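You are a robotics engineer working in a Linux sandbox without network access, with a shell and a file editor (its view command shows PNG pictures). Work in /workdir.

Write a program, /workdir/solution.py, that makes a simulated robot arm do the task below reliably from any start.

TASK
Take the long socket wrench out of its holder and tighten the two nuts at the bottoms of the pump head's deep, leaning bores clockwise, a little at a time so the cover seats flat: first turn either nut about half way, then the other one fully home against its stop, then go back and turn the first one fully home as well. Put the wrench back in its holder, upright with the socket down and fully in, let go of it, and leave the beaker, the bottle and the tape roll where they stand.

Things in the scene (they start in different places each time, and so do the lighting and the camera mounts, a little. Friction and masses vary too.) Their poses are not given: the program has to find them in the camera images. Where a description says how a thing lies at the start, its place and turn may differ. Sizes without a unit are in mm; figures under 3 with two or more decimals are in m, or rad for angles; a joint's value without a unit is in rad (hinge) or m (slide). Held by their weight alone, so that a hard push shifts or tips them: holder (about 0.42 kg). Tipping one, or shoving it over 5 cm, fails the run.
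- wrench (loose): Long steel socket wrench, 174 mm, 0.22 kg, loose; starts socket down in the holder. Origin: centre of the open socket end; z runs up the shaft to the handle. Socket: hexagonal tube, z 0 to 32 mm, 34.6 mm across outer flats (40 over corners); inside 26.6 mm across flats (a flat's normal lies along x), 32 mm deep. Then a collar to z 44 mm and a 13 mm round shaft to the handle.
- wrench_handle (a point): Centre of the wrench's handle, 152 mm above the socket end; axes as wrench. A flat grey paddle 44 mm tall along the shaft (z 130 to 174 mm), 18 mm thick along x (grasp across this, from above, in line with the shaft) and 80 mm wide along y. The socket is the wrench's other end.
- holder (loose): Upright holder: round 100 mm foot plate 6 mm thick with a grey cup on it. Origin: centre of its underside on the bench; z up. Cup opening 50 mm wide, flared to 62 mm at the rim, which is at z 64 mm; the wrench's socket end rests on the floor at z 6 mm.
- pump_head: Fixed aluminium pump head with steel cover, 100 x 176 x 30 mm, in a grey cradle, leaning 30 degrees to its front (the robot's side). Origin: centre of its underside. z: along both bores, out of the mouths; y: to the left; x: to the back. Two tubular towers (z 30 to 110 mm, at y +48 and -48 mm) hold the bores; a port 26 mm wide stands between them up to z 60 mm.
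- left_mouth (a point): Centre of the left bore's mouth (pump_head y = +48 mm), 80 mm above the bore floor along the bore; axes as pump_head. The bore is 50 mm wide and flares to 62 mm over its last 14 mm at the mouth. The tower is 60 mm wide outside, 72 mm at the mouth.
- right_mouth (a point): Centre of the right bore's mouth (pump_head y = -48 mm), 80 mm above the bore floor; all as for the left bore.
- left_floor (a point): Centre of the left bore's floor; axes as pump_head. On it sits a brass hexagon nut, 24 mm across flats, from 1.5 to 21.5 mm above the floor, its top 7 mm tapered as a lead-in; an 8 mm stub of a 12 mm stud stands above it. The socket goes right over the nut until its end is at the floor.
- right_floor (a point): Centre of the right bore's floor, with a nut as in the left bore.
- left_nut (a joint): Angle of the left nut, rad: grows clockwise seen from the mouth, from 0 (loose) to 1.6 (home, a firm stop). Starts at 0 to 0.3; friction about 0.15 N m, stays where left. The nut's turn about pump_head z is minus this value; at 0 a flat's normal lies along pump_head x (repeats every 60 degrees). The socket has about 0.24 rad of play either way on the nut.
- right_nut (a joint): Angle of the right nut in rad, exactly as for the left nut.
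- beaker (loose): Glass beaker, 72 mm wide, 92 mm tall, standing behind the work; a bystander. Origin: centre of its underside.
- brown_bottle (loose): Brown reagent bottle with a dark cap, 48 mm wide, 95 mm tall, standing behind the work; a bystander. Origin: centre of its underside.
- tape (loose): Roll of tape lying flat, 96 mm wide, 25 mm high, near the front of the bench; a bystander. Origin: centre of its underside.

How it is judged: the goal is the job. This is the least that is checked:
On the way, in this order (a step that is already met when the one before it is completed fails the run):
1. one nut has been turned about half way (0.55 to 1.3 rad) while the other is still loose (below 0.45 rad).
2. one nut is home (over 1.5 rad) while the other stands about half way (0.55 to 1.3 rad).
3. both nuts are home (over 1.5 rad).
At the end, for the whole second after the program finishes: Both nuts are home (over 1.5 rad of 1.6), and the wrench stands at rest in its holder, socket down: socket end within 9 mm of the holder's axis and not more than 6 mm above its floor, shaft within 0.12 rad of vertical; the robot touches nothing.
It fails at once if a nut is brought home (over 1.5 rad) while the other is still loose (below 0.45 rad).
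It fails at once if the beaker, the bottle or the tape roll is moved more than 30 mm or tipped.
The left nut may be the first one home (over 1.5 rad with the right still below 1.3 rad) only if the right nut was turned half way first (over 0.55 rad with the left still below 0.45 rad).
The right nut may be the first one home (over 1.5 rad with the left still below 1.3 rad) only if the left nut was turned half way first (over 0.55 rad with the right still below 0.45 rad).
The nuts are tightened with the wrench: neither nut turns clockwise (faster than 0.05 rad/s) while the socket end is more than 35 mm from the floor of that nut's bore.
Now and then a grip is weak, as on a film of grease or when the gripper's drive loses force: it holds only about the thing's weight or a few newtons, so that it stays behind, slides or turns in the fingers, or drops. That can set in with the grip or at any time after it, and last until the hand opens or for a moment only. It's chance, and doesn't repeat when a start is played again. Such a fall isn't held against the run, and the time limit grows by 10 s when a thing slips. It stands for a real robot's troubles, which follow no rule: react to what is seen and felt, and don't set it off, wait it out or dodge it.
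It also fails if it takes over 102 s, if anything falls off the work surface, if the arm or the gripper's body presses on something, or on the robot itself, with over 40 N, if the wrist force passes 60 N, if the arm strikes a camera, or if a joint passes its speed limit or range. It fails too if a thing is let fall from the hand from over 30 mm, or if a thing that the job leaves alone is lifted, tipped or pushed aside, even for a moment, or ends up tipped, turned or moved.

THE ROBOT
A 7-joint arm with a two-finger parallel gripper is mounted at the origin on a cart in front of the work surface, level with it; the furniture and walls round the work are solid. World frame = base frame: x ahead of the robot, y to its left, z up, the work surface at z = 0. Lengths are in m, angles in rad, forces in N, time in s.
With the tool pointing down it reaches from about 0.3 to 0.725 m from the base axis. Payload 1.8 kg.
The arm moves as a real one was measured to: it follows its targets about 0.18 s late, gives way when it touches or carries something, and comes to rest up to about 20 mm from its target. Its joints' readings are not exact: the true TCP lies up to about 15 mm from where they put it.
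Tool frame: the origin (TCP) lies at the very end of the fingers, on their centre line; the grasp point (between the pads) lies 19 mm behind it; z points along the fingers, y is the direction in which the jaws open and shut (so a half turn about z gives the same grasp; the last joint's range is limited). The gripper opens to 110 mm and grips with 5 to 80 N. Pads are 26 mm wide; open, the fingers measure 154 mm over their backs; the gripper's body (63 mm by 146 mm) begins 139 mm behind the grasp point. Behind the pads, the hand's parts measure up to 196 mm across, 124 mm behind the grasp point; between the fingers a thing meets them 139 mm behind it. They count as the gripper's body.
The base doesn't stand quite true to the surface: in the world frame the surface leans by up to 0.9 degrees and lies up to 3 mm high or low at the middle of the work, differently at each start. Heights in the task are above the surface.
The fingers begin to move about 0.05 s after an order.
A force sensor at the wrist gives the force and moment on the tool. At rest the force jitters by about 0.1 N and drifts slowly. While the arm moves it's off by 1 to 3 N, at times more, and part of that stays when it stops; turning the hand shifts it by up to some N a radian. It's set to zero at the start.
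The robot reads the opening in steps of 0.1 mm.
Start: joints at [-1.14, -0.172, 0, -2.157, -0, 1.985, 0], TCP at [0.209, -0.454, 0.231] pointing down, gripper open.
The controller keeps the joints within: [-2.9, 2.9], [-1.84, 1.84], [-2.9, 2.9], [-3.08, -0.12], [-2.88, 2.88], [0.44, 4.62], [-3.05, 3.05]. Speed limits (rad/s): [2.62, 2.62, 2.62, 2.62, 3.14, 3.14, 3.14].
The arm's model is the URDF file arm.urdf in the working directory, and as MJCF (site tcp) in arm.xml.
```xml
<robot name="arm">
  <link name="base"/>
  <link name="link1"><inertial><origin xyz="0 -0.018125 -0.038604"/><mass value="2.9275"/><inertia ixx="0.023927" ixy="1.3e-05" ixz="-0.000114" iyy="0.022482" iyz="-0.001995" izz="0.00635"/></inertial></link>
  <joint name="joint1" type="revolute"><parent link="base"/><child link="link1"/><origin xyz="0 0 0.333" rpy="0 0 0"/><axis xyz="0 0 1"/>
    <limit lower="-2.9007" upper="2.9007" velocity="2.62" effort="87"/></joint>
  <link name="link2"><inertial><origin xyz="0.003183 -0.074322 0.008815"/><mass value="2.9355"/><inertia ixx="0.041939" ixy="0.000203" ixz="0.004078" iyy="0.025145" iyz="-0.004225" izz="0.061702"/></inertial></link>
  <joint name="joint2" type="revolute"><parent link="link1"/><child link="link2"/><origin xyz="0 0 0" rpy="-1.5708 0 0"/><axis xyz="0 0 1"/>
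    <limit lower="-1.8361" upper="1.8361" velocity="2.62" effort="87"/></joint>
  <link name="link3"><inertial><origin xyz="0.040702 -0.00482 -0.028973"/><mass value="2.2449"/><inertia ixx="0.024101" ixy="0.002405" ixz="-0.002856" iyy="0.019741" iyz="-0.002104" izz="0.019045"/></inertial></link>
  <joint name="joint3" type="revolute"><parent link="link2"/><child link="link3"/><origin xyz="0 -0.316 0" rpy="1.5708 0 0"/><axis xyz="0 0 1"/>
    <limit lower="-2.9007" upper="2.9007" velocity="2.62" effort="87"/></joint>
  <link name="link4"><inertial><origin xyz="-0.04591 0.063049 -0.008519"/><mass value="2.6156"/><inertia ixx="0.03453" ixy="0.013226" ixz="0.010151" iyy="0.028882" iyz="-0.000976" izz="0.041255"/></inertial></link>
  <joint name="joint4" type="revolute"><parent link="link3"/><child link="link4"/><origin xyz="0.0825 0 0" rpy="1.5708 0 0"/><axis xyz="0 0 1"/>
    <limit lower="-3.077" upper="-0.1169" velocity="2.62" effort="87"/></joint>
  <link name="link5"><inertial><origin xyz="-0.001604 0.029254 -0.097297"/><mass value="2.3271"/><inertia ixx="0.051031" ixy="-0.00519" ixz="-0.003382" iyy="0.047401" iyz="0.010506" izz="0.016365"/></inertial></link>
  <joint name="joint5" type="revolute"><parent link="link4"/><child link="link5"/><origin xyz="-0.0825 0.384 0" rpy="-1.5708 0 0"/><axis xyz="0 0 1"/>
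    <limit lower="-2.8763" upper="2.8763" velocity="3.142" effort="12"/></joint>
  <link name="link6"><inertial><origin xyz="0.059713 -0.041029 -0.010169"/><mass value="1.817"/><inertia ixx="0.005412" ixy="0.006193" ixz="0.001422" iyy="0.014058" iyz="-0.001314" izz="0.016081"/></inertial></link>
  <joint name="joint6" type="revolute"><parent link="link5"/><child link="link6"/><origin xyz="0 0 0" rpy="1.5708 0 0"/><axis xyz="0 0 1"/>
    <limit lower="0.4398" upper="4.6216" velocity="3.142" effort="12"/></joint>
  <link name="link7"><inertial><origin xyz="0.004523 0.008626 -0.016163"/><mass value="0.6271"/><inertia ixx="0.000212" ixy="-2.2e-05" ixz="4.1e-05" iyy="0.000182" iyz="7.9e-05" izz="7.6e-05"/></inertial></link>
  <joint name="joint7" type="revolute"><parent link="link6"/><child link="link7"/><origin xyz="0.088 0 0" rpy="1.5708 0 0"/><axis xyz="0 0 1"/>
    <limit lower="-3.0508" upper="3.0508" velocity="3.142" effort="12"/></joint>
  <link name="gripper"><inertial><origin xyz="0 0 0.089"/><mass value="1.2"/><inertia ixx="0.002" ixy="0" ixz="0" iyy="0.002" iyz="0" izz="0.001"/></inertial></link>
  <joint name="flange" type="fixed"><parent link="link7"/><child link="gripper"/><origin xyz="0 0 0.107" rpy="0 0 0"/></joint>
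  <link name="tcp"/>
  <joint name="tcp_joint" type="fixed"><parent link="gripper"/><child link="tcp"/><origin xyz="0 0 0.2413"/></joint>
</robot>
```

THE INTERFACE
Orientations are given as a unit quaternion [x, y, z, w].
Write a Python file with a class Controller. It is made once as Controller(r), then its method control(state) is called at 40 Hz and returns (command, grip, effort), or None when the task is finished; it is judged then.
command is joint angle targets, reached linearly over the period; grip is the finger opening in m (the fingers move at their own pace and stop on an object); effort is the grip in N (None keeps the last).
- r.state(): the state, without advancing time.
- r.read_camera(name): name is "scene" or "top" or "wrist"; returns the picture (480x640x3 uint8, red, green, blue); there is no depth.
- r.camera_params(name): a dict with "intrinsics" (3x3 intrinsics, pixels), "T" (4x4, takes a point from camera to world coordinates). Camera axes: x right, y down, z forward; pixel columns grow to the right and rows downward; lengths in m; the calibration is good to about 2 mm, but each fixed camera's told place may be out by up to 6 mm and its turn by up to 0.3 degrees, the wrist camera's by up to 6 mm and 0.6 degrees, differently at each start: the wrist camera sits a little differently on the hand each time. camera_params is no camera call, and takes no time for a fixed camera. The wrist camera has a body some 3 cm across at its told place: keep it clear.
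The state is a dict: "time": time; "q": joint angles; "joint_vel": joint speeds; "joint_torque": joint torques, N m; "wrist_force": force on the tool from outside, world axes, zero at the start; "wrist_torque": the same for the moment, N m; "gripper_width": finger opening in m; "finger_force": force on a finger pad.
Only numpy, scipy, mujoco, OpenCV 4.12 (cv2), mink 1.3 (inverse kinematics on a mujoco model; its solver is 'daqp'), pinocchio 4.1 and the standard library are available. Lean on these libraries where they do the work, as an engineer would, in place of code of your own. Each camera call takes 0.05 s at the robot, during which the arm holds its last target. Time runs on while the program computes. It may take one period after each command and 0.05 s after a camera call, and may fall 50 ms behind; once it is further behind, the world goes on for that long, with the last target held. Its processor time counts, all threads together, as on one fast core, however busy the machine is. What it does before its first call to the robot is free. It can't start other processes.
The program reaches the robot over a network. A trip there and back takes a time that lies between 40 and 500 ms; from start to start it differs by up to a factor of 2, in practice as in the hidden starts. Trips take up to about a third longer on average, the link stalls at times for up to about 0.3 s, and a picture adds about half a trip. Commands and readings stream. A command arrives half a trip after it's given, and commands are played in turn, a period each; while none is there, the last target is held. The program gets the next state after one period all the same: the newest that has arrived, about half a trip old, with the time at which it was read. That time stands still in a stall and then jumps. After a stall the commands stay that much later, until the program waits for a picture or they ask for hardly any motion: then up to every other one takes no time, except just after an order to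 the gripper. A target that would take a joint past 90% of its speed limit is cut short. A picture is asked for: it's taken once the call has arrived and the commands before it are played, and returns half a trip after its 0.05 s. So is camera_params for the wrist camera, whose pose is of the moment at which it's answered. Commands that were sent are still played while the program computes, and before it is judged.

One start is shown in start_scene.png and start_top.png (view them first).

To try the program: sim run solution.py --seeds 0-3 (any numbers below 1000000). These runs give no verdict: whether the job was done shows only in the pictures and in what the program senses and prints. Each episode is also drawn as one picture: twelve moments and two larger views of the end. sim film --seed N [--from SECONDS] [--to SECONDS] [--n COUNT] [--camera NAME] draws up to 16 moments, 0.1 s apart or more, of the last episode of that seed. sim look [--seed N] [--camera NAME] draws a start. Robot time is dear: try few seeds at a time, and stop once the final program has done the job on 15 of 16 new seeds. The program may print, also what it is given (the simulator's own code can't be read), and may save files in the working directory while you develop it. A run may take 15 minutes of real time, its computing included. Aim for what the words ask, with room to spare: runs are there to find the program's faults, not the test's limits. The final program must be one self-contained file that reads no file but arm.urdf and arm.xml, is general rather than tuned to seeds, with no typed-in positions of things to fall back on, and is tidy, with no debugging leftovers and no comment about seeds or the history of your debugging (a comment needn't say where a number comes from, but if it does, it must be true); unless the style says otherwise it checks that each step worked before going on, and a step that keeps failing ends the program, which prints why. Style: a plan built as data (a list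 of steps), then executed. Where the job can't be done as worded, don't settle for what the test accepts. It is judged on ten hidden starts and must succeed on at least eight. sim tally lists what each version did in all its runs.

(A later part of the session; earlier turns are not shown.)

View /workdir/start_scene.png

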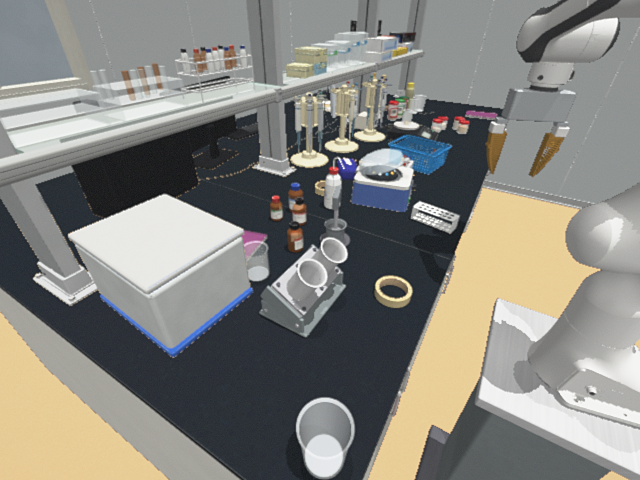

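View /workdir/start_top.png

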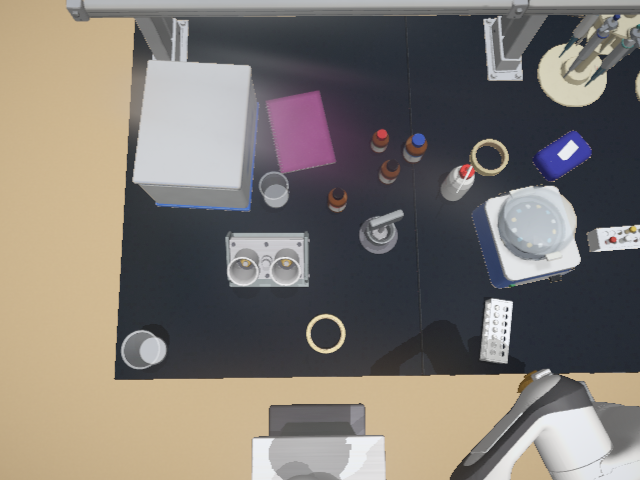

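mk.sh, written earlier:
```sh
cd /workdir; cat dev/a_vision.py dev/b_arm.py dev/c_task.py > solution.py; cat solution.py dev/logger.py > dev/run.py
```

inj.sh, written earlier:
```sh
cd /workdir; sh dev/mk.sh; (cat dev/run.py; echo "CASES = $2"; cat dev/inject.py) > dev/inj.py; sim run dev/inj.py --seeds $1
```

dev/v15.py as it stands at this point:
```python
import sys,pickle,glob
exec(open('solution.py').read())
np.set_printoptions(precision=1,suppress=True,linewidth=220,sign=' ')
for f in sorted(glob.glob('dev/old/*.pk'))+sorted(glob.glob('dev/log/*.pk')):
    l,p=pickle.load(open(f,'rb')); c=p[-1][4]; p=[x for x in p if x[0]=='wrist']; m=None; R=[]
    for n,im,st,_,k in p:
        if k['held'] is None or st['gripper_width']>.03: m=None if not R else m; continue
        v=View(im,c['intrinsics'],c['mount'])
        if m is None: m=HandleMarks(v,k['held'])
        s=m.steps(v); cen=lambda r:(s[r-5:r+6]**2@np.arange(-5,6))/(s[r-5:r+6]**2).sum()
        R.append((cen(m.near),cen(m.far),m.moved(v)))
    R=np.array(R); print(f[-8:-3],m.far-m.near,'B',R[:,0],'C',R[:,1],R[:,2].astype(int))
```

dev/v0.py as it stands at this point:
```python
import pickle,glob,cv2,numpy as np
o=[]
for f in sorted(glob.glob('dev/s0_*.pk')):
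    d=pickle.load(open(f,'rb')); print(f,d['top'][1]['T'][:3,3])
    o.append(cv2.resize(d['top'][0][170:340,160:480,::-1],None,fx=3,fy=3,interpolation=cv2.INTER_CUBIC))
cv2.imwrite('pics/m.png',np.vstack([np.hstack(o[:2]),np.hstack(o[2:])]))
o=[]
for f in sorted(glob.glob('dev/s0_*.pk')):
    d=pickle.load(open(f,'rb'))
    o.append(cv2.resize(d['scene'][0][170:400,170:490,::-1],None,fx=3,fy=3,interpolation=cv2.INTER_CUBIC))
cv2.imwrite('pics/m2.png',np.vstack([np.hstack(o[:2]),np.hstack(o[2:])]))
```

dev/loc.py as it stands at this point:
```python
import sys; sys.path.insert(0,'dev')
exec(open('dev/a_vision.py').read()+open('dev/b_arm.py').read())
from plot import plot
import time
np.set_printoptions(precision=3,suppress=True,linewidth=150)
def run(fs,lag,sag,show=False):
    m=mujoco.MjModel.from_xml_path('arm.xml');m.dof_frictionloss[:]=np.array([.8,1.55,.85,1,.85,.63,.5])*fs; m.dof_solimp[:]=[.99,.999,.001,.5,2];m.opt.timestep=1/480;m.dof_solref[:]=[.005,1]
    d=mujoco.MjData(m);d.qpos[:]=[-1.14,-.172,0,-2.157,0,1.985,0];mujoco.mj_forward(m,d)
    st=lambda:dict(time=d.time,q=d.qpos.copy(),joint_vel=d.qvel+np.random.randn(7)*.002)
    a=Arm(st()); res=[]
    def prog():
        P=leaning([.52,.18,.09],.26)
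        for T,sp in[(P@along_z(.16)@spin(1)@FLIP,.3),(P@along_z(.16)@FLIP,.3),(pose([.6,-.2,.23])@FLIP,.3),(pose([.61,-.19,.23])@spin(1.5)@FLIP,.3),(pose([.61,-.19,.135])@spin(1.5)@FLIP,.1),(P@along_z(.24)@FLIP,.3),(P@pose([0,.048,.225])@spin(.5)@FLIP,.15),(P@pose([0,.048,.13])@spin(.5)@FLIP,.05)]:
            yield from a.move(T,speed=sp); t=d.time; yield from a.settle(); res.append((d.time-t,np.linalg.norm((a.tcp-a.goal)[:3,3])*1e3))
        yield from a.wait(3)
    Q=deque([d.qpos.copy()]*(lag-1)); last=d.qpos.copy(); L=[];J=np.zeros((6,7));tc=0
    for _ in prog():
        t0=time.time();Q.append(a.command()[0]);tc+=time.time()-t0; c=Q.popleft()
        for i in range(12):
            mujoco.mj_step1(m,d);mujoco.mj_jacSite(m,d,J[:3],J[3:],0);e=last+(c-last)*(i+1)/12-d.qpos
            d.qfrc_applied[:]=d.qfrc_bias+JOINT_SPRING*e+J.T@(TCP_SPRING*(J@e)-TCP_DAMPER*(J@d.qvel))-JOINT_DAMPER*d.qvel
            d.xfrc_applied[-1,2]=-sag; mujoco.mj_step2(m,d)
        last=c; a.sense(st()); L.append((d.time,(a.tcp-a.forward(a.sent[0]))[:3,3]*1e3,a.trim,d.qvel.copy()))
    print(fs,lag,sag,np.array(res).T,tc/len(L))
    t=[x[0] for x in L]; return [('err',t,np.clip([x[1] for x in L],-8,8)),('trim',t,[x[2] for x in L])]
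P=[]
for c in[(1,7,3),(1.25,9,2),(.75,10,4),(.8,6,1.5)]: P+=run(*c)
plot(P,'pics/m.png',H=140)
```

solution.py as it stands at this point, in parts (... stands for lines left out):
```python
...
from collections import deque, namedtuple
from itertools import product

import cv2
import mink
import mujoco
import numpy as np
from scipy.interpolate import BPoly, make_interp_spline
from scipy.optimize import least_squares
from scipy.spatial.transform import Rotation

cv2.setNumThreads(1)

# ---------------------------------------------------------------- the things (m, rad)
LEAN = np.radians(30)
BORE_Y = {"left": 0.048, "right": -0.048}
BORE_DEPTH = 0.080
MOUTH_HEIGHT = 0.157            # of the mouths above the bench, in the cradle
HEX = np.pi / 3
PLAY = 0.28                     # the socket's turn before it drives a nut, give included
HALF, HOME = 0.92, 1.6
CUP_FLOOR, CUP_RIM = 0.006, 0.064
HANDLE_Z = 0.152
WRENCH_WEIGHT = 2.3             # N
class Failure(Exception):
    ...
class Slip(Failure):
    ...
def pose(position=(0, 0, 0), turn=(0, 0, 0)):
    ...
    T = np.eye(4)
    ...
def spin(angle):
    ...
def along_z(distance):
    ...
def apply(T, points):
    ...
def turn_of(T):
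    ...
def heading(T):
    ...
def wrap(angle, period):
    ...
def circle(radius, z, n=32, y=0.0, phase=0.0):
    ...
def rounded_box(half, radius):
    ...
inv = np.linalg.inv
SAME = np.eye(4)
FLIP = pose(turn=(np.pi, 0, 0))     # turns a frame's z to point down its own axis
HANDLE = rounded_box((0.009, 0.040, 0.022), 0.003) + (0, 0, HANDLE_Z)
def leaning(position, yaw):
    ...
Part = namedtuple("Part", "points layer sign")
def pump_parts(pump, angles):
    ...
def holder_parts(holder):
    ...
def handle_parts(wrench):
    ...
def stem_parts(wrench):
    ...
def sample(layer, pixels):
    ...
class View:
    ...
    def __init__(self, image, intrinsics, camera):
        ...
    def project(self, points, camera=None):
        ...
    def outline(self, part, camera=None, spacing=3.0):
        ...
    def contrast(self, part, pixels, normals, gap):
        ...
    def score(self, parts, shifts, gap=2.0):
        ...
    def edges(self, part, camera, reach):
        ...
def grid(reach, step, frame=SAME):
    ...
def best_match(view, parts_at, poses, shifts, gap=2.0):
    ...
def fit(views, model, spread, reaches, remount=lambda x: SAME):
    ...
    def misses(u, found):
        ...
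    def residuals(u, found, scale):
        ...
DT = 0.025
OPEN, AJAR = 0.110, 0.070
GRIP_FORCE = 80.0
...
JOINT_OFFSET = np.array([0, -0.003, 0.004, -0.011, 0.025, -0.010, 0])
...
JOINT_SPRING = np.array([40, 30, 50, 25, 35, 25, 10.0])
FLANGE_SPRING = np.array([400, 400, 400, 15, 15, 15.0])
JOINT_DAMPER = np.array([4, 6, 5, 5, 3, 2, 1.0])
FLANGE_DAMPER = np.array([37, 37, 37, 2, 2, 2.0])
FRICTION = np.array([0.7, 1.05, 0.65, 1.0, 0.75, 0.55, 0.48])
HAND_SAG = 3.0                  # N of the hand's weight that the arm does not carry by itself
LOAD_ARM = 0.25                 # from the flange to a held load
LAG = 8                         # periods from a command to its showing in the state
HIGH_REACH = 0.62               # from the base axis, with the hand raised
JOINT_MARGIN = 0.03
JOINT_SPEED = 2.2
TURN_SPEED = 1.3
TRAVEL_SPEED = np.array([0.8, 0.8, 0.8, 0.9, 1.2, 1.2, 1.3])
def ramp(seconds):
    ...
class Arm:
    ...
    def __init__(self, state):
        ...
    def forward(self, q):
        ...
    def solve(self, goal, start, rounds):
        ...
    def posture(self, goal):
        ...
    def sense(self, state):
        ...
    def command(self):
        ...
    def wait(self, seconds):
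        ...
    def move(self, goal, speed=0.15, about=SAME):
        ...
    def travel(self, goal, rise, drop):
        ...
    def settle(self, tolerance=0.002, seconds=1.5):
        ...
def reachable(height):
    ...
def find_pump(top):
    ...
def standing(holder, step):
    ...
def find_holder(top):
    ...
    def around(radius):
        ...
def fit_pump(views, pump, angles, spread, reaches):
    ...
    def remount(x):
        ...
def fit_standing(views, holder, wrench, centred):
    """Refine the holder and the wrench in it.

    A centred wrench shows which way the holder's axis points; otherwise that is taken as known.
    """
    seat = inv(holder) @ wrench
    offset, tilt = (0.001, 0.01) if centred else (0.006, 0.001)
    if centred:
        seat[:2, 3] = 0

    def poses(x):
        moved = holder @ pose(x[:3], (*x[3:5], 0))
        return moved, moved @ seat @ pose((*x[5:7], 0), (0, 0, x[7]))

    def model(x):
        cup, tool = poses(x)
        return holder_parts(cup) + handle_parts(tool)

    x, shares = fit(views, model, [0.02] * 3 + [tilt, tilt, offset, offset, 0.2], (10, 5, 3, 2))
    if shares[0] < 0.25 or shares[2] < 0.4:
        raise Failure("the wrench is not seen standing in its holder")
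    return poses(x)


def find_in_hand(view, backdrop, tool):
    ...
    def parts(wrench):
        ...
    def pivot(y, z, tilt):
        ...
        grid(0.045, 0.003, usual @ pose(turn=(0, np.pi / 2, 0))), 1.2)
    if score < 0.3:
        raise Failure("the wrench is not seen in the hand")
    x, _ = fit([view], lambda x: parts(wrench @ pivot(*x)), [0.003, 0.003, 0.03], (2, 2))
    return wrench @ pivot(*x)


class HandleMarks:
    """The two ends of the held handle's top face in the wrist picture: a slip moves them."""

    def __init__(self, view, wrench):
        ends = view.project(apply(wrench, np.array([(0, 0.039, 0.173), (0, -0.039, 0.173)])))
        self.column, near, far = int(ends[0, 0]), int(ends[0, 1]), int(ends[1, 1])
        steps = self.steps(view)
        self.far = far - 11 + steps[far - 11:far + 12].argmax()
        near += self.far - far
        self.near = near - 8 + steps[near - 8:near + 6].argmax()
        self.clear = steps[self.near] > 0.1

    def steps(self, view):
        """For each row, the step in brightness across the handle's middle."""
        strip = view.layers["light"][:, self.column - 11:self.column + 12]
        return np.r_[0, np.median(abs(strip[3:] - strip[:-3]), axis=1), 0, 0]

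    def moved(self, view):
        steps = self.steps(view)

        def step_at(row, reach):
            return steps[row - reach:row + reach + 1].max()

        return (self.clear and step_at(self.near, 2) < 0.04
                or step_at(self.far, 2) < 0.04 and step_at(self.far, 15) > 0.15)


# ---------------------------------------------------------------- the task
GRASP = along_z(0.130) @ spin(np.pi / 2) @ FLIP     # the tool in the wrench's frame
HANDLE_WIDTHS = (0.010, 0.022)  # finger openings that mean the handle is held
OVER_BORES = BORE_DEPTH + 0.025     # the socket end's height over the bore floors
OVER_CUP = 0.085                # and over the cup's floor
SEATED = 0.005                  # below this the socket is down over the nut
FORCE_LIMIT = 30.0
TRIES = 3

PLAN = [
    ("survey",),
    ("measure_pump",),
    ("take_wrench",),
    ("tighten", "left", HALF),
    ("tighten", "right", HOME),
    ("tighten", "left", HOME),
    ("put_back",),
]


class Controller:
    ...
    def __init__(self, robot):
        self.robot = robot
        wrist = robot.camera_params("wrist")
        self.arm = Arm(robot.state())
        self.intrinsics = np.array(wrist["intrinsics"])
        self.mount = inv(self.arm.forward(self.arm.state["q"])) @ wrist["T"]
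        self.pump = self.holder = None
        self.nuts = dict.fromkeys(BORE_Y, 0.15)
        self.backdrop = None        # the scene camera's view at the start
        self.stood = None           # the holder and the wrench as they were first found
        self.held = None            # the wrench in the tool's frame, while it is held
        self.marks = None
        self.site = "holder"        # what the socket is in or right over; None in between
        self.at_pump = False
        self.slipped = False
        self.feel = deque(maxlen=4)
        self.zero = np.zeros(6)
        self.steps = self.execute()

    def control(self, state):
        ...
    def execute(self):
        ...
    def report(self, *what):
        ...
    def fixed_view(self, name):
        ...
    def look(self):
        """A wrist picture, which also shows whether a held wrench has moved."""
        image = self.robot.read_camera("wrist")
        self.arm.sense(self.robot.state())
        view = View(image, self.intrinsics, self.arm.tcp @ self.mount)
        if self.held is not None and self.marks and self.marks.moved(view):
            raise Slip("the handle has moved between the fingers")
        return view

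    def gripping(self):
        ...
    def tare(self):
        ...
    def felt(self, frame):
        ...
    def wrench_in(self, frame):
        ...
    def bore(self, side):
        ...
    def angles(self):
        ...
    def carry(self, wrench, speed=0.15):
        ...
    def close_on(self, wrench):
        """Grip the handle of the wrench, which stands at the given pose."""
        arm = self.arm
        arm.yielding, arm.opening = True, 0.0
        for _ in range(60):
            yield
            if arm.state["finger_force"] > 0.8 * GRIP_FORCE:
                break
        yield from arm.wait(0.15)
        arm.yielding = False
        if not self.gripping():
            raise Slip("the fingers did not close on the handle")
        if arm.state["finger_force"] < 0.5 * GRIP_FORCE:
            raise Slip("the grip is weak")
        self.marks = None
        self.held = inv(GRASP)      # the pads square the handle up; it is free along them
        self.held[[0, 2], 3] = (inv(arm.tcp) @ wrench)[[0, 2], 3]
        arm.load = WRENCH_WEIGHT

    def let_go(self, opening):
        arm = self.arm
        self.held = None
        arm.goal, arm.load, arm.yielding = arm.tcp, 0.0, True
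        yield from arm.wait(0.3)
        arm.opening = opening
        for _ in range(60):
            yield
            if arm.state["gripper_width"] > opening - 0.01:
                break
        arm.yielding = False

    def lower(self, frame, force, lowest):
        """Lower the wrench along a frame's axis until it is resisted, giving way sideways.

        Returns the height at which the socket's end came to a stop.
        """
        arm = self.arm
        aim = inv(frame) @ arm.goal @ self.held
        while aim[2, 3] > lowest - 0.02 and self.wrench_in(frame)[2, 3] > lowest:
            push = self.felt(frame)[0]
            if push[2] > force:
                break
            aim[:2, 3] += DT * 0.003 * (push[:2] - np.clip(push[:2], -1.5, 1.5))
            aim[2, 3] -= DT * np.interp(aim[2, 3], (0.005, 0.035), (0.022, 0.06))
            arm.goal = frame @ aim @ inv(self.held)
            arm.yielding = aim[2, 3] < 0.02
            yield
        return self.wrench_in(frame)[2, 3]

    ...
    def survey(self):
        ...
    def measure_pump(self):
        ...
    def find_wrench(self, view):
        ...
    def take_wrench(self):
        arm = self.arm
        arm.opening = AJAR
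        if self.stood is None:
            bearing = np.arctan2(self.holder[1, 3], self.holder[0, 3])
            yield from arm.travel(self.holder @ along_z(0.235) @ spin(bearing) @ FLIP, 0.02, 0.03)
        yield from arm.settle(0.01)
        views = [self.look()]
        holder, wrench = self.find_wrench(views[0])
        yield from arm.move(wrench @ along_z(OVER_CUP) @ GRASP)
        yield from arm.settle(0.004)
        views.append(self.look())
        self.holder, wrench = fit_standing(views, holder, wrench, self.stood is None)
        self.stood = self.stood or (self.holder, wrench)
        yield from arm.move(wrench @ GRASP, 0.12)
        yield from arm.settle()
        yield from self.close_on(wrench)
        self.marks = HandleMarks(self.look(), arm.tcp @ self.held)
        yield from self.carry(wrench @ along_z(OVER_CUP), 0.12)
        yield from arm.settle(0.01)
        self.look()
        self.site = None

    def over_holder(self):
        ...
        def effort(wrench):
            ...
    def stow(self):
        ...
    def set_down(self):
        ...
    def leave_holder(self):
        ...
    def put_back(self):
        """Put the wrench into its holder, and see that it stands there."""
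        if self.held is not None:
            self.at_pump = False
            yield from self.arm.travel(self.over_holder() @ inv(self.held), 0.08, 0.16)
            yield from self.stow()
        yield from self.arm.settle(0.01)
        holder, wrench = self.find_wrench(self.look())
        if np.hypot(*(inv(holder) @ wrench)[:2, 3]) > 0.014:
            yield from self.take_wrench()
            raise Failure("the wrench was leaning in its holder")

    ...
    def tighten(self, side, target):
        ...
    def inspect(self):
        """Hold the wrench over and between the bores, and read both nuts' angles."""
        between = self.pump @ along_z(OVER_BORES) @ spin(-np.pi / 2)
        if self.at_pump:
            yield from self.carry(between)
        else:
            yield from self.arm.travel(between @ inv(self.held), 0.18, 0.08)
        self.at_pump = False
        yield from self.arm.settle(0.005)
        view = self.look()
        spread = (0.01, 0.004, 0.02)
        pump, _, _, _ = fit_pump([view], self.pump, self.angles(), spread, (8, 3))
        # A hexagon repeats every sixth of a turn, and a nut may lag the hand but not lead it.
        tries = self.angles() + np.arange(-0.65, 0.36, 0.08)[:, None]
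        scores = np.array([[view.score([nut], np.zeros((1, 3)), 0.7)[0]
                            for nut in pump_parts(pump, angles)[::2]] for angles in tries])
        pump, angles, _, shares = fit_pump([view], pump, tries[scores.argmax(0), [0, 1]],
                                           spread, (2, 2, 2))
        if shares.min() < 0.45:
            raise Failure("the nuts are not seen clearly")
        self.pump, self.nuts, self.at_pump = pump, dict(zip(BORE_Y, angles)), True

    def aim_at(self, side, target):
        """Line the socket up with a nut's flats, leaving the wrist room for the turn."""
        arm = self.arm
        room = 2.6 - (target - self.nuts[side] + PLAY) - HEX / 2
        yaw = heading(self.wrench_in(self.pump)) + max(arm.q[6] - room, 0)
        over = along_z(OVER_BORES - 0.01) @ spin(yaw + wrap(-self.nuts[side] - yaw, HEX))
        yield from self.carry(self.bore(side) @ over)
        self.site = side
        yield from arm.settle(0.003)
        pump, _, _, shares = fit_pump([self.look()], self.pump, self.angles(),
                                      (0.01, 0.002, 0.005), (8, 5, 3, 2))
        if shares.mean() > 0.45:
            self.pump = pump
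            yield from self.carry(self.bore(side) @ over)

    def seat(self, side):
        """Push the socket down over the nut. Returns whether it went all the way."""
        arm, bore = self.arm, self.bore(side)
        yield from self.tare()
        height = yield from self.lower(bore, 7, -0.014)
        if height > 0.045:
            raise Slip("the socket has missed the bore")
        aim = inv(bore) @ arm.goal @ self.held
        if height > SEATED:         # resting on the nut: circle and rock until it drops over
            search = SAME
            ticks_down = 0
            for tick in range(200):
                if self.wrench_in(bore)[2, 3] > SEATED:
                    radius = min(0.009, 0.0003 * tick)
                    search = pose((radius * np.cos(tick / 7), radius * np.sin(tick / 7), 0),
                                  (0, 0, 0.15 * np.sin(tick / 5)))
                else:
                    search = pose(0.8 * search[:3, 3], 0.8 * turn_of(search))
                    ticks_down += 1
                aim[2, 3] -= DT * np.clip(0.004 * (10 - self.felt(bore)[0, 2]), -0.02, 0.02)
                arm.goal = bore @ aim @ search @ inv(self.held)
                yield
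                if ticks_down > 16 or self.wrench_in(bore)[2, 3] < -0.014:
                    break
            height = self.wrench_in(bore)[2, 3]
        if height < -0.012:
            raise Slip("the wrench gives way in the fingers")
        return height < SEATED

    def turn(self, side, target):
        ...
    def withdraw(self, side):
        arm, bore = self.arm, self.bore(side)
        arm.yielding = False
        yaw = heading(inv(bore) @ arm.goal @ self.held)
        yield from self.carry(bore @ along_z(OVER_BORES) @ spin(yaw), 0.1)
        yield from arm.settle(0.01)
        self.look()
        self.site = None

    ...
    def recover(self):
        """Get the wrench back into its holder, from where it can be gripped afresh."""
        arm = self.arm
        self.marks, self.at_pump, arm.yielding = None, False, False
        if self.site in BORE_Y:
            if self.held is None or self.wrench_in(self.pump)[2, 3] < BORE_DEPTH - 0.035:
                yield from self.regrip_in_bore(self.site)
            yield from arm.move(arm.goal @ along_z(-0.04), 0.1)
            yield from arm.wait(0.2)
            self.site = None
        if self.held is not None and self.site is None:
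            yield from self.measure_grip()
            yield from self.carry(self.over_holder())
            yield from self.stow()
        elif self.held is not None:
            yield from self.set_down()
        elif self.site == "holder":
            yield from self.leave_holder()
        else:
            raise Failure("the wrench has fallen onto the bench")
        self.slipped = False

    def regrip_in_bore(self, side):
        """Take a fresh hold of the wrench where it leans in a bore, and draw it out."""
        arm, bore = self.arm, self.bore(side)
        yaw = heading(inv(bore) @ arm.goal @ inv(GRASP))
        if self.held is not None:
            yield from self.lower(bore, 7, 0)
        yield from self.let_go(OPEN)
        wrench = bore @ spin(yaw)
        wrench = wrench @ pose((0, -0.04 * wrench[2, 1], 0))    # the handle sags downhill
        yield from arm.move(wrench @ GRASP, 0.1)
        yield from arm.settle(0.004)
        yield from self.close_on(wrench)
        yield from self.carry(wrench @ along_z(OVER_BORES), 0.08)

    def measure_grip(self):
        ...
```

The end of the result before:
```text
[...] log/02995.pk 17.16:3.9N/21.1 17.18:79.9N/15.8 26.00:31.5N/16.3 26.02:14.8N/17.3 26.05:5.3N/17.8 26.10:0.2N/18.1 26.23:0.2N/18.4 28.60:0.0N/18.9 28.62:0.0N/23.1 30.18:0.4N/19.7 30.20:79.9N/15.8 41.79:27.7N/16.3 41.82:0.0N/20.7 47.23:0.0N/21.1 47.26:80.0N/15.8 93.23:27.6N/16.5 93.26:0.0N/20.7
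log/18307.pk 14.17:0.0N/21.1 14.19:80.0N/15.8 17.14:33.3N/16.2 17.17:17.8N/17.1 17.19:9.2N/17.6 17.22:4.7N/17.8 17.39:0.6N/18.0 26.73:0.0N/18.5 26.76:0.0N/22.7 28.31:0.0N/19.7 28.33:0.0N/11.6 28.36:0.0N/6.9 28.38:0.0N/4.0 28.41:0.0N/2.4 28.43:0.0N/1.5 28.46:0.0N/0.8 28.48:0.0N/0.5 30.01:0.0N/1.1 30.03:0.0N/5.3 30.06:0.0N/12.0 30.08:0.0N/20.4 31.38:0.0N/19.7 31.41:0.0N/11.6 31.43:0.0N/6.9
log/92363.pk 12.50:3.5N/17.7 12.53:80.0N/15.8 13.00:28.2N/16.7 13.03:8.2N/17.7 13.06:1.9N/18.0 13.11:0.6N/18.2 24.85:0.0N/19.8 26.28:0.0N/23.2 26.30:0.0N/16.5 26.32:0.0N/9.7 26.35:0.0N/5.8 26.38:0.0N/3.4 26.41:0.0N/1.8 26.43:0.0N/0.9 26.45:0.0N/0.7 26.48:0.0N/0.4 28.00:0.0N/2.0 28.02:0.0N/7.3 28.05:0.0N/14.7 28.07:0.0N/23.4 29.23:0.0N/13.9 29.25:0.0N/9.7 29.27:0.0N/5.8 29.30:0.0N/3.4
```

```bash
cd /workdir; cat > dev/v16.py <<'E'
import sys,pickle,glob
exec(open('solution.py').read())
np.set_printoptions(precision=2,suppress=True,linewidth=220,sign=' ')
_f=fit
def fit(*a):
    global SH; x,SH=_f(*a); return x,SH
I=[]
for f in sorted(glob.glob('dev/old/*.pk'))+sorted(glob.glob('dev/log/*.pk')):
    l,p=pickle.load(open(f,'rb')); c=p[-1][4]; arm=Arm(l[0][0]); p=[x for x in p if x[0]=='wrist']; m=None; R=[]; out=[]
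    for j,(n,im,st,_,k) in enumerate(p):
        v=View(im,c['intrinsics'],arm.forward(st['q']+JOINT_OFFSET*('log' in f))@c['mount'])
        if j>2 and st['gripper_width']>.05:
            H,s1=best_match(v,holder_parts,[k['holder']],grid(.04,.002)); W,s2=best_match(v,handle_parts,standing(H,.06),grid(.014,.002))
            try: H,W=fit_standing([v],H,W,j<5)
            except Failure: out.append('FAIL')
            out.append(np.r_[s1,s2,SH,np.hypot(*(inv(H)@W)[:2,3])*1e3])
            if SH[2]<.7 or SH[0]<.4:
                im=cv2.resize(im[...,::-1],None,fx=2,fy=2)
                for q in holder_parts(H)+handle_parts(W):
                    for u in v.project(v.outline(q)[0]@q.points): cv2.circle(im,tuple((u*2+.5).round().astype(int)),1,(0,0,255),-1)
                I.append(im[260:720,440:820])
        elif k['held'] is not None:
            v.camera=c['mount']; m=m or HandleMarks(v,k['held']); s=m.steps(v); R.append((s[m.near-2:m.near+3].max(),s[m.far-2:m.far+3].max()))
    print(f[-12:-3],*out,'\n      B',np.array(R)[:,0],'Cmin',np.array(R)[:,1].min())
cv2.imwrite('pics/m.png',np.hstack(I[:6]))
E
OMP_NUM_THREADS=1 python dev/v16.py
```

View /workdir/pics/m.png

```text
old/02664 [ 0.6   0.9   0.62  0.52  0.93  1.51] [ 0.79  0.89  0.85  0.61  0.85  0.92] [ 0.84  0.88  0.85  0.59  0.92  2.07] 
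      B [ 0.24  0.23  0.32  0.34  0.31  0.33  0.31  0.34  0.32  0.2 ] Cmin 0.32764065
old/06088 [ 0.62  0.8   0.65  0.59  0.87  1.81] [ 0.79  0.72  0.7   0.85  0.54  0.92] [ 0.84  0.64  0.78  0.7   0.75  5.68] 
      B [ 0.36  0.34  0.2   0.21  0.2   0.21  0.2   0.22  0.2   0.03] Cmin 0.35496962
old/08171 [ 0.82  0.87  0.79  0.64  0.89  1.24] [ 0.85  0.91  0.69  0.86  0.82  0.69] [ 0.73  0.89  0.38  0.82  0.85  4.77] 
      B [ 0.26  0.23  0.23  0.21  0.22  0.2   0.22  0.27  0.23  0.29] Cmin 0.37783694
old/08524 [ 0.73  0.84  0.76  0.62  0.82  0.54] [ 0.88  0.77  0.61  0.88  0.83  0.28] [ 0.89  0.85  0.84  0.61  0.88  1.95] 
      B [ 0.26  0.22  0.3   0.31  0.32  0.38  0.32  0.34  0.32  0.13] Cmin 0.4349345
old/14195 [ 0.63  0.86  0.65  0.57  0.97  1.51] [ 0.82  0.88  0.85  0.72  0.86  0.58] [ 0.86  0.86  0.83  0.65  0.74  3.31] 
      B [ 0.32  0.3   0.19  0.19  0.19  0.2   0.2   0.2   0.19  0.29] Cmin 0.33585608
old/17190 [ 0.5   0.68  0.69  0.41  0.95  1.4 ] [ 0.66  0.75  0.84  0.73  0.73  0.7 ] [ 0.71  0.69  0.74  0.64  0.82  4.68] 
      B [ 0.12  0.1   0.23  0.25  0.22  0.23  0.24  0.25  0.24  0.2 ] Cmin 0.2349397
old/25294 [ 0.6   0.91  0.65  0.57  0.99  1.3 ] [ 0.7   0.85  0.88  0.73  0.87  0.34] [ 0.87  0.9   0.81  0.6   0.83  4.79] 
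      B [ 0.2   0.2   0.25  0.25  0.25  0.26  0.25  0.23  0.25  0.37] Cmin 0.5115424
old/29444 [ 0.59  0.89  0.64  0.55  0.92  1.29] [ 0.9   0.87  0.72  0.86  0.83  0.41] [ 0.81  0.74  0.72  0.83  0.78  3.89] 
      B [ 0.28  0.28  0.22  0.23  0.22  0.22  0.22  0.26  0.22  0.08] Cmin 0.5189784
old/38256 [ 0.49  0.81  0.62  0.42  0.89  1.15] [ 0.68  0.78  0.79  0.71  0.93  0.9 ] [ 0.7   0.71  0.81  0.48  0.72  5.13] 
      B [ 0.11  0.1   0.16  0.17  0.17  0.13  0.18  0.2   0.17  0.17  0.2   0.13  0.09] Cmin 0.31532246
old/40136 [ 0.74  0.81  0.84  0.51  0.96  1.24] [ 0.82  0.84  0.87  0.71  0.82  0.59] [ 0.79  0.83  0.87  0.59  0.9   5.11] 
      B [ 0.38  0.35  0.22  0.22  0.22  0.22  0.22  0.24  0.22  0.38] Cmin 0.26235723
old/92363 [ 0.7   0.75  0.8   0.65  0.93  0.96] [ 0.76  0.79  0.78  0.71  0.73  2.87] [ 0.89  0.76  0.83  0.83  0.78  4.55] 
      B [ 0.07  0.07  0.12  0.15  0.12  0.13  0.14  0.12  0.12  0.12  0.12  0.14  0.04] Cmin 0.30104667
old/92819 [ 0.55  0.83  0.68  0.49  0.93  1.65] [ 0.63  0.87  0.84  0.55  0.94  0.81] [ 0.73  0.79  0.8   0.59  0.86  5.57] 
      B [ 0.2   0.16  0.2   0.21  0.2   0.21  0.2   0.22  0.21  0.17] Cmin 0.30956376
old/95063 [ 0.64  0.93  0.63  0.54  0.94  1.48] [ 0.9   0.89  0.73  0.8   0.82  0.61] [ 0.87  0.89  0.71  0.87  0.76  3.81] 
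      B [ 0.18  0.14  0.13  0.15  0.13  0.15  0.13  0.17  0.13  0.26] Cmin 0.4477042
log/02031 [ 0.59  0.88  0.67  0.54  0.92  1.48] [ 0.78  0.91  0.84  0.78  0.92  0.25] 
      B [ 0.34  0.33  0.22  0.23  0.04] Cmin 0.014649808
log/02995 FAIL [ 0.74  0.81  0.76  0.63  0.4   2.  ] [ 0.72  0.79  0.71  0.58  0.72  0.68] [ 0.8   0.89  0.85  0.79  0.8   0.51] [ 0.82  0.74  0.78  0.68  0.84  6.81] [ 0.83  0.78  0.75  0.65  0.86  6.69] [ 0.89  0.89  0.7   0.89  0.76  0.35] 
      B [ 0.31  0.28  0.2   0.22  0.01  0.2   0.16  0.18  0.22  0.2   0.2   0.22  0.24  0.21  0.2   0.24  0.2   0.25] Cmin 0.0038619041
log/18307 [ 0.7   0.94  0.64  0.61  0.93  1.19] [ 0.77  0.85  0.83  0.69  0.82  0.46] 
      B [ 0.14  0.13  0.25  0.35] Cmin 0.012520313
log/92363 [ 0.73  0.88  0.82  0.57  0.94  0.74] [ 0.84  0.82  0.79  0.82  0.88  0.39] 
      B [ 0.07  0.    0.03  0.16] Cmin 0.0063672066
```

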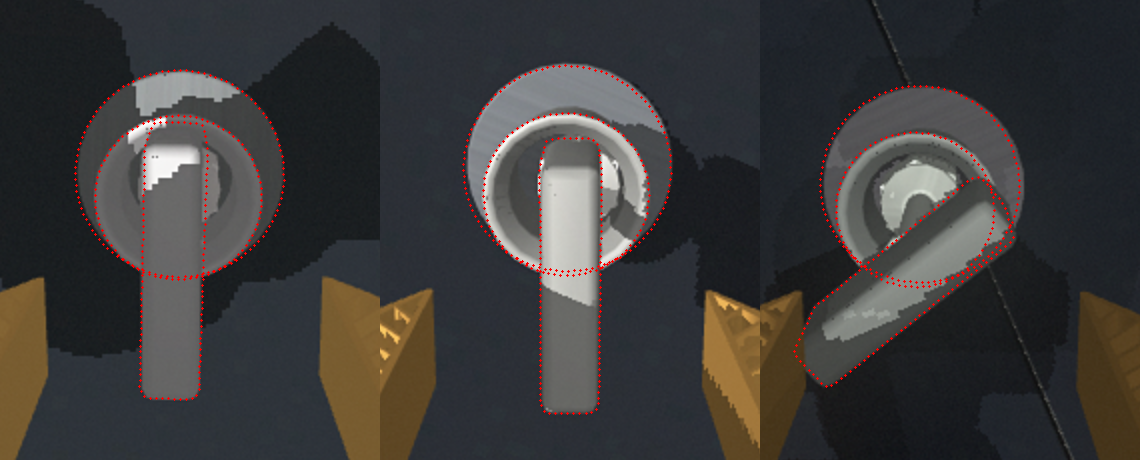

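```bash
cd /workdir; python - <<'E'
s=open('dev/c_task.py').read()
def rep(a,b):
    global s
    assert s.count(a)==1,(a,s.count(a)); s=s.replace(a,b)
rep("offset, offset, 0.2], (10, 5, 3, 2))","offset, offset, 0.2], (4, 3, 2))")
a=s.index("class HandleMarks");b=s.index("# ---------------------------------------------------------------- the task")
s=s[:a]+'''class HandleMarks:
    """The two ends of the held handle's top face in the wrist picture.

    Sliding in the fingers moves the far end, and pivoting moves the near end.
    """
    SWING = 0.0018              # of the socket's end for each pixel that the near end moves

    def __init__(self, view, wrench):
        ends = view.project(apply(wrench, np.array([(0, 0.039, 0.173), (0, -0.039, 0.173)])))
        self.column, near, far = int(ends[0, 0]), int(ends[0, 1]), int(ends[1, 1])
        steps = self.steps(view)
        self.far = far - 11 + steps[far - 11:far + 12].argmax()
        self.near = self.edge_near(steps, near + self.far - far - 1)

    def steps(self, view):
        """For each row, the step in brightness across the handle's middle."""
        strip = view.layers["light"][:, self.column - 11:self.column + 12]
        return np.r_[0, np.median(abs(strip[3:] - strip[:-3]), axis=1), 0, 0]

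    @staticmethod
    def edge_near(steps, row):
        """The nearest edge within six rows, if there is one."""
        peaks = find_peaks(gaussian_filter1d(steps, 1.0), height=0.05)[0]
        return min(peaks[abs(peaks - row) <= 6], key=lambda peak: abs(peak - row), default=None)

    def swing(self, view, well_lit):
        """How far the socket's end has swung along the tool's x. Raises Slip if it is much."""
        steps = self.steps(view)
        if (steps[self.far - 2:self.far + 3].max() < 0.04
                and steps[self.far - 15:self.far + 16].max() > 0.15):
            raise Slip("the handle has slid between the fingers")
        if self.near is None:
            return None
        near = self.edge_near(steps, self.near)
        if near is None and well_lit:
            raise Slip("the handle has moved between the fingers")
        if near is None:
            return None
        return self.SWING * (near - self.near) if abs(near - self.near) > 1 else 0.0


'''+s[b:]
rep('''        if self.held is not None and self.marks and self.marks.moved(view):
            raise Slip("the handle has moved between the fingers")
        return view
''','''        if self.held is not None and self.marks:
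            # Only at the pump head is the handle sure to show its near end.
            swing = self.marks.swing(view, well_lit=self.at_pump)
            if swing is not None:
                self.held = pose((swing, 0, 0)) @ self.gripped
        return view
''')
rep('''        self.marks = None
        self.site =''','''        self.gripped = None         # the same as it was when the fingers closed
        self.marks = None
        self.site =''')
rep('''        self.held = inv(GRASP)      # the pads square the handle up; it is free along them
        self.held[[0, 2], 3] = (inv(arm.tcp) @ wrench)[[0, 2], 3]
''','''        self.held = self.gripped = inv(GRASP)   # the pads square it up, but it is free along them
        self.held[[0, 2], 3] = (inv(arm.tcp) @ wrench)[[0, 2], 3]
''')
rep('''        if arm.state["finger_force"] < 0.5 * GRIP_FORCE:
            raise Slip("the grip is weak")
''','')
rep('''    def lower(self''','''    def draw_out(self, wrench, depth):
        """Pull the wrench out along its axis. A weak grip is caught while it is still inside."""
        self.arm.yielding = False
        for _ in self.carry(wrench, 0.11):
            inside = self.wrench_in(wrench)[2, 3] < -depth
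            if inside and self.arm.state["finger_force"] < 0.5 * GRIP_FORCE:
                raise Slip("the grip is weak")
            yield

    def lower(self''')
rep('''        yield from self.carry(wrench @ along_z(OVER_CUP), 0.12)
''','''        yield from self.draw_out(wrench @ along_z(OVER_CUP), 0)
''')
rep('''        arm.yielding = False
        yaw = heading(inv(bore) @ arm.goal @ self.held)
        yield from self.carry(bore @ along_z(OVER_BORES) @ spin(yaw), 0.1)
''','''        yaw = heading(inv(bore) @ arm.goal @ self.held)
        yield from self.draw_out(bore @ along_z(OVER_BORES) @ spin(yaw), OVER_BORES - IN_BORE)
''')
rep("self.carry(wrench @ along_z(OVER_BORES), 0.08)","self.draw_out(wrench @ along_z(OVER_BORES), OVER_BORES - IN_BORE + 0.005)")
rep("< BORE_DEPTH - 0.035:","< IN_BORE:")
rep('''        if height > 0.045:
            raise Slip("the socket has missed the bore")''','''        if height > IN_BORE:
            raise Slip("the socket has missed the bore")''')
rep("SEATED = 0.005 ","IN_BORE = 0.055                 # below this the socket is well inside a bore\nSEATED = 0.005 ")
rep("TRIES = 3","TRIES = 4")
rep('''        while aim[2, 3] > lowest - 0.02 and''','''        line = aim[:2, 3].copy()
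        while aim[2, 3] > lowest - 0.02 and''')
rep('''            aim[:2, 3] += DT * 0.003 * (push[:2] - np.clip(push[:2], -1.5, 1.5))
''','''            give = DT * 0.003 * (push[:2] - np.clip(push[:2], -1.5, 1.5))
            line += give
            drift = self.wrench_in(frame)[:2, 3] - line
            aim[:2, 3] = np.clip(aim[:2, 3] + give - 1.2 * DT * drift, line - 0.004, line + 0.004)
''')
rep('''        self.at_pump = False
        yield from self.arm.settle(0.005)
''','''        self.at_pump = True
        yield from self.arm.settle(0.005)
''')
rep("tries = self.angles() + np.arange","tries = np.minimum(self.angles(), 1.4) + np.arange")
rep('''        if shares.min() < 0.45:
            raise Failure("the nuts are not seen clearly")
        self.pump, self.nuts, self.at_pump = pump, dict(zip(BORE_Y, angles)), True''','''        if shares.min() < 0.45:
            self.at_pump = False
            raise Failure("the nuts are not seen clearly")
        self.pump, self.nuts = pump, dict(zip(BORE_Y, angles))''')
rep('''        over = along_z(OVER_BORES - 0.01) @ spin''','''        over = along_z(OVER_BORES - 0.008) @ spin''')
open('dev/c_task.py','w').write(s)
s=open('dev/a_vision.py').read()
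rep("from scipy.optimize import least_squares\n","from scipy.ndimage import gaussian_filter1d\nfrom scipy.optimize import least_squares\nfrom scipy.signal import find_peaks\n")
open('dev/a_vision.py','w').write(s)
E
sh dev/mk.sh; cat > dev/v15.py <<'E'
import sys,pickle,glob
exec(open('solution.py').read())
for f in sorted(glob.glob('dev/old/*.pk'))+sorted(glob.glob('dev/log/*.pk')):
    l,p=pickle.load(open(f,'rb')); c=p[-1][4]; p=[x for x in p if x[0]=='wrist']; m=None; R=[]
    for n,im,st,_,k in p:
        if k['held'] is None or st['gripper_width']>.03: m=None; continue
        v=View(im,c['intrinsics'],c['mount'])
        if m is None: m=HandleMarks(v,k['held'])
        try: s=m.swing(v,True); R.append(s if s is None else round(float(s)*1e3))
        except Slip as e: R.append(str(e)[15:20])
    print(f[-12:-3],*R)
E
python dev/v15.py; sed -i 's/R.append((s\[m.near-2.*/R.append((0,0))/' dev/v16.py; OMP_NUM_THREADS=1 python dev/v16.py 2>&1 | grep -v Cmin | cut -c1-200
cat > dev/inject.py <<'E'

# Development only: loosen the grip at a chosen moment to exercise the recovery code.
_L = Controller
class Controller(_L):
    def control(s, st):
        cond, width, dur, hide = CASES[s._tag]
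        on = hasattr(s, '_t0') and s._k * DT <= dur; ff = st['finger_force']
        if hide and hasattr(s, '_t0') and s._k < 1e8 and st['gripper_width'] > .012: st = dict(st, finger_force=80.)
        c = _L.control(s, st)
        if c is None: return c
        t = st['time']
        if not hasattr(s, '_t0') and s.held is not None and eval(cond, globals(), dict(s=s, t=t, z=s.wrench_in(s.pump)[2, 3], y=s.wrench_in(s.pump)[1, 3], h=s.wrench_in(s.holder)[2, 3], n=s.angles())):
            s._t0 = t; s._k = 0; s._z = 0; print('INJECT', round(t, 1))
        if on:
            s._k += 1; s._z = s._z + 1 if ff < 1e-3 else 0
            if c[1] > 0.02 or s._z > 6: s._k = 1e9
            else: return c[0], width, c[2]
        return c
E
```

```bash
cd /workdir; mkdir -p dev/old2; cp dev/log/* dev/old2/; sh dev/inj.sh 14-17 "{'92363':('h>0',.0183,99,True),'02031':('z<.003 and n[0]>.8',.0183,99,True),'02995':('n[1]>1.0',.0176,99,False),'18307':('s.site is None and h>.17',.01778,99,False)}"
```

```text
old/02664 0 0 0 0 0 0 0 0 0 0
old/06088 0 0 0 0 0 0 0 0 0 moved
old/08171 0 0 0 0 0 0 0 0 0 0
old/08524 0 0 0 0 0 0 0 0 0 0
old/14195 0 0 0 0 0 0 0 0 0 0
old/17190 0 0 0 0 0 0 0 0 0 0
old/25294 0 0 0 0 0 0 0 0 0 0
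old/29444 0 0 0 0 0 0 0 0 0 0
old/38256 0 0 0 0 0 0 0 0 0 0 0 0 0
old/40136 0 0 0 0 0 0 0 0 0 0
old/92363 0 0 -7 -7 -7 -7 -7 5 -7 -7 -7 -7 -7
old/92819 0 0 0 0 0 0 0 0 -4 -4
old/95063 0 0 0 0 0 0 0 0 0 0
log/02031 0 0 -5 -5 moved
log/02995 0 0 0 0 moved 0 0 0 0 0 0 0 0 0 0 0 0 0
log/18307 0 0 -5 0
log/92363 0 moved moved 0
old/02664 [ 0.6   0.9   0.62  0.51  0.93  1.48] [ 0.79  0.89  0.86  0.61  0.83  0.91] [ 0.84  0.88  0.85  0.61  0.91  2.03] 
old/06088 FAIL [ 0.62  0.8   0.65  0.6   0.34  6.32] FAIL [ 0.79  0.72  0.67  0.86  0.19  6.  ] [ 0.84  0.64  0.77  0.7   0.76  5.67] 
old/08171 FAIL [ 0.82  0.87  0.69  0.7   0.33  4.  ] [ 0.85  0.91  0.64  0.87  0.44  1.34] [ 0.73  0.89  0.37  0.82  0.89  4.77] 
old/08524 [ 0.73  0.84  0.75  0.6   0.81  0.6 ] [ 0.88  0.77  0.67  0.88  0.71  2.71] [ 0.89  0.85  0.85  0.61  0.86  1.9 ] 
old/14195 [ 0.63  0.86  0.65  0.6   0.61  0.75] [ 0.82  0.88  0.85  0.82  0.76  0.72] [ 0.86  0.86  0.81  0.74  0.81  3.51] 
old/17190 FAIL [ 0.5   0.68  0.68  0.4   0.16  6.32] FAIL [ 0.66  0.75  0.79  0.74  0.19  6.32] [ 0.71  0.69  0.73  0.61  0.83  4.67] 
old/25294 [ 0.6   0.91  0.65  0.57  0.63  0.52] [ 0.7   0.85  0.87  0.73  0.92  0.43] [ 0.87  0.9   0.82  0.58  0.87  4.78] 
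old/29444 [ 0.59  0.89  0.64  0.57  0.91  1.28] [ 0.9   0.87  0.66  0.87  0.79  0.19] [ 0.81  0.74  0.83  0.83  0.78  2.69] 
old/38256 [ 0.49  0.81  0.63  0.42  0.89  1.16] [ 0.68  0.78  0.82  0.69  0.92  0.85] [ 0.7   0.71  0.81  0.48  0.74  5.16] 
old/40136 [ 0.74  0.81  0.84  0.52  0.61  0.48] FAIL [ 0.82  0.84  0.81  0.78  0.39  4.47] [ 0.79  0.83  0.87  0.59  0.9   5.12] 
old/92363 [ 0.7   0.75  0.74  0.67  0.52  0.53] FAIL [ 0.76  0.79  0.64  0.84  0.32  4.47] [ 0.89  0.76  0.86  0.81  0.79  4.66] 
old/92819 FAIL [ 0.55  0.83  0.68  0.49  0.34  6.32] [ 0.63  0.87  0.85  0.51  0.43  1.18] [ 0.73  0.79  0.81  0.51  0.86  5.5 ] 
old/95063 [ 0.64  0.93  0.62  0.54  0.93  1.54] [ 0.9   0.89  0.67  0.85  0.73  2.67] [ 0.87  0.89  0.77  0.78  0.9   1.76] 
log/02031 [ 0.59  0.88  0.68  0.55  0.58  0.06] [ 0.78  0.91  0.86  0.78  0.93  0.23] 
log/02995 [ 0.74  0.81  0.76  0.6   0.46  0.08] [ 0.72  0.79  0.69  0.59  0.96  1.03] [ 0.8   0.89  0.81  0.83  0.81  0.55] [ 0.82  0.74  0.74  0.71  0.82  6.82] [ 0.83  0.78  0.76  0.63  0.87  6.7 ] 
log/18307 [ 0.7   0.94  0.65  0.61  0.92  1.07] [ 0.77  0.85  0.82  0.72  0.82  0.42] 
log/92363 [ 0.73  0.88  0.82  0.54  0.94  0.65] [ 0.84  0.82  0.77  0.79  0.89  0.32]
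```

```text
seed 14: ran (62.58 s, 0.82 s of it while the program computed)
  peaks (forces smoothed over 0.04 s; joint_speed as a share of its limit): {'wrist_N': 12.02, 'joint_speed': 0.6}
  printed:
    tag 92363
    INJECT 12.8
     13.8 s: take_wrench failed: the grip is weak
     14.0 s: take_wrench failed: the fingers have lost their hold on the handle
        15.0 recover
        19.8 take_wrench
        27.6 lower 0.0011636563603794892 [ 2.9 -1.2  1.2] [-1.5  0.8  7.5] [0.196 0.217]
        27.6 seat True [ 2.9 -1.2  1.2] [-1.5  0.8  7.5] [0.196 0.217]
     32.3 s: the left nut stands at 0.90 rad
        36.7 lower 0.00107759789710693 [ 1.7 -1.2  1.1] [-1.5  1.   7.2] [0.902 0.212]
        36.7 seat True [ 1.7 -1.2  1.1] [-1.5  1.   7.2] [0.902 0.212]
     43.2 s: the right nut stands at 1.62 rad
        47.5 lower 0.0005821951315239382 [ 2.2 -1.2  0.6] [-2.   0.1  7.1] [0.919 1.622]
        47.5 seat True [ 2.2 -1.2  0.6] [-2.   0.1  7.1] [0.919 1.622]
     53.3 s: the left nut stands at 1.60 rad
        59.3 lower -3.147259183886031e-05 [0.  0.7 6. ] [-0.4 -0.2  3.5] [1.598 1.615]
     61.1 s: done: both nuts are home and the wrench is back in its holder
seed 15: ran (98.32 s, 2.23 s of it while the program computed)
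  peaks (forces smoothed over 0.04 s; joint_speed as a share of its limit): {'wrist_N': 10.52, 'joint_speed': 0.61}
  printed:
    tag 02031
        15.0 take_wrench
     18.6 s: tighten left 0.92 failed: the handle has slid between the fingers
        21.1 measure_grip [  2.1  -0.  135.2] [-0.    -0.003  0.   ]
        25.9 lower -0.0018190406956371252 [ 1.2 -0.3  4.2] [-0.8 -0.1  3.7] [0.172 0.293]
        27.4 recover
        32.9 take_wrench
        40.5 lower 0.0005193962812825859 [2.6 0.5 0.5] [-1.9  0.3  7.5] [0.159 0.288]
        40.5 seat True [2.6 0.5 0.5] [-1.9  0.3  7.5] [0.159 0.288]
    INJECT 41.7
     43.5 s: tighten left 0.92 failed: the fingers have lost their hold on the handle
        47.7 regrip_in_bore
        51.2 measure_grip [ 20.3  -0.  125.3] [0.    0.252 0.   ]
        56.1 lower -0.0014725631039180093 [0.9 0.1 4.5] [0.  0.3 4.1] [0.892 0.288]
        57.7 recover
        63.2 take_wrench
     66.5 s: the left nut stands at 0.89 rad
        71.0 lower 0.0008371698788059156 [ 2.6 -0.4  0.8] [-1.5 -0.5  7. ] [0.885 0.282]
        71.0 seat True [ 2.6 -0.4  0.8] [-1.5 -0.5  7. ] [0.885 0.282]
     78.0 s: the right nut stands at 1.60 rad
        82.4 lower 0.0004672660346417834 [ 2.4 -0.   0.5] [-1.6  0.1  7.1] [0.882 1.599]
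        82.4 seat True [ 2.4 -0.   0.5] [-1.6  0.1  7.1] [0.882 1.599]
     88.7 s: the left nut stands at 1.61 rad
        94.5 lower 6.801708885811886e-06 [1.5 0.2 6. ] [-0.8 -0.2  3.6] [1.606 1.603]
     96.8 s: done: both nuts are home and the wrench is back in its holder
seed 16: ran (85.16 s, 1.34 s of it while the program computed)
  peaks (forces smoothed over 0.04 s; joint_speed as a share of its limit): {'wrist_N': 10.25, 'joint_speed': 0.6}
  printed:
    tag 02995
        17.1 take_wrench
        25.4 lower -0.0006797789879338656 [ 0.9  0.6 -0.7] [-1.8 -0.8  7.1] [0.037 0.198]
        25.4 seat True [ 0.9  0.6 -0.7] [-1.8 -0.8  7.1] [0.037 0.198]
     30.8 s: the left nut stands at 0.91 rad
        35.3 lower -0.0010512616162376698 [ 1.   0.4 -1.1] [-2.1  0.4  7.7] [0.912 0.213]
        35.3 seat True [ 1.   0.4 -1.1] [-2.1  0.4  7.7] [0.912 0.213]
    INJECT 36.7
     39.0 s: tighten right 1.6 failed: the grip is weak
        39.0 lower -0.0009765979013282855 [-0.7  1.7 -1. ] [-0.9 -0.7 -0. ] [0.912 1.6  ]
        42.3 regrip_in_bore
        47.2 measure_grip [  7.5  -0.  131.8] [0.    0.052 0.   ]
        52.3 lower -0.0015069837309815148 [1.7 0.4 4.5] [0.1 0.3 3.8] [0.912 1.6  ]
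        53.9 recover
        60.0 take_wrench
     64.0 s: the right nut stands at 1.61 rad
        68.6 lower 0.001654083395437378 [1.9 0.7 1.7] [-2.  -0.6  7.5] [0.901 1.611]
        68.6 seat True [1.9 0.7 1.7] [-2.  -0.6  7.5] [0.901 1.611]
     75.1 s: the left nut stands at 1.62 rad
        81.6 lower 5.1837878320692976e-05 [1.4 0.  6.1] [-0.3 -0.   3.6] [1.616 1.601]
     83.7 s: done: both nuts are home and the wrench is back in its holder
seed 17: ran (82.48 s, 1.36 s of it while the program computed)
  peaks (forces smoothed over 0.04 s; joint_speed as a share of its limit): {'wrist_N': 11.34, 'joint_speed': 0.62}
  printed:
    tag 18307
        16.1 take_wrench
    INJECT 17.0
        24.2 lower 0.000622387609257008 [ 5.2 -2.   0.6] [-1.3  0.4  7.2] [0.151 0.198]
        24.2 seat True [ 5.2 -2.   0.6] [-1.3  0.4  7.2] [0.151 0.198]
     26.1 s: tighten left 0.92 failed: the grip is weak
        26.8 lower 3.488874697690769e-05 [14.9 -5.7  0. ] [-0.3  0.9  7.2] [0.892 0.198]
        30.4 regrip_in_bore
        34.3 measure_grip [ 18.7  -0.  127.4] [0.    0.244 0.   ]
        39.4 lower -0.0007405875677124196 [0.4 0.8 5.3] [0.4 0.4 4.1] [0.892 0.198]
        41.0 recover
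        47.2 take_wrench
     50.7 s: the left nut stands at 0.86 rad
        55.3 lower 0.0012139621660004485 [ 1.1 -0.6  1.2] [-1.7  1.5  7.4] [0.859 0.2  ]
        55.3 seat True [ 1.1 -0.6  1.2] [-1.7  1.5  7.4] [0.859 0.2  ]
     62.2 s: the right nut stands at 1.59 rad
        66.6 lower 0.0013524445313059519 [ 1.2 -0.8  1.4] [-1.7  1.1  7.5] [0.879 1.591]
        66.6 seat True [ 1.2 -0.8  1.4] [-1.7  1.1  7.5] [0.879 1.591]
     73.0 s: the left nut stands at 1.59 rad
        78.9 lower -9.150228719334574e-05 [ 0.4 -0.3  5.9] [-0.8 -0.3  3.7] [1.589 1.614]
     81.0 s: done: both nuts are home and the wrench is back in its holder
seed 14 drawn, picture: /workdir/pics/film_50_14.png
seed 15 drawn, picture: /workdir/pics/film_50_15.png
seed 16 drawn, picture: /workdir/pics/film_50_16.png
seed 17 drawn, picture: /workdir/pics/film_50_17.png
4 run
```

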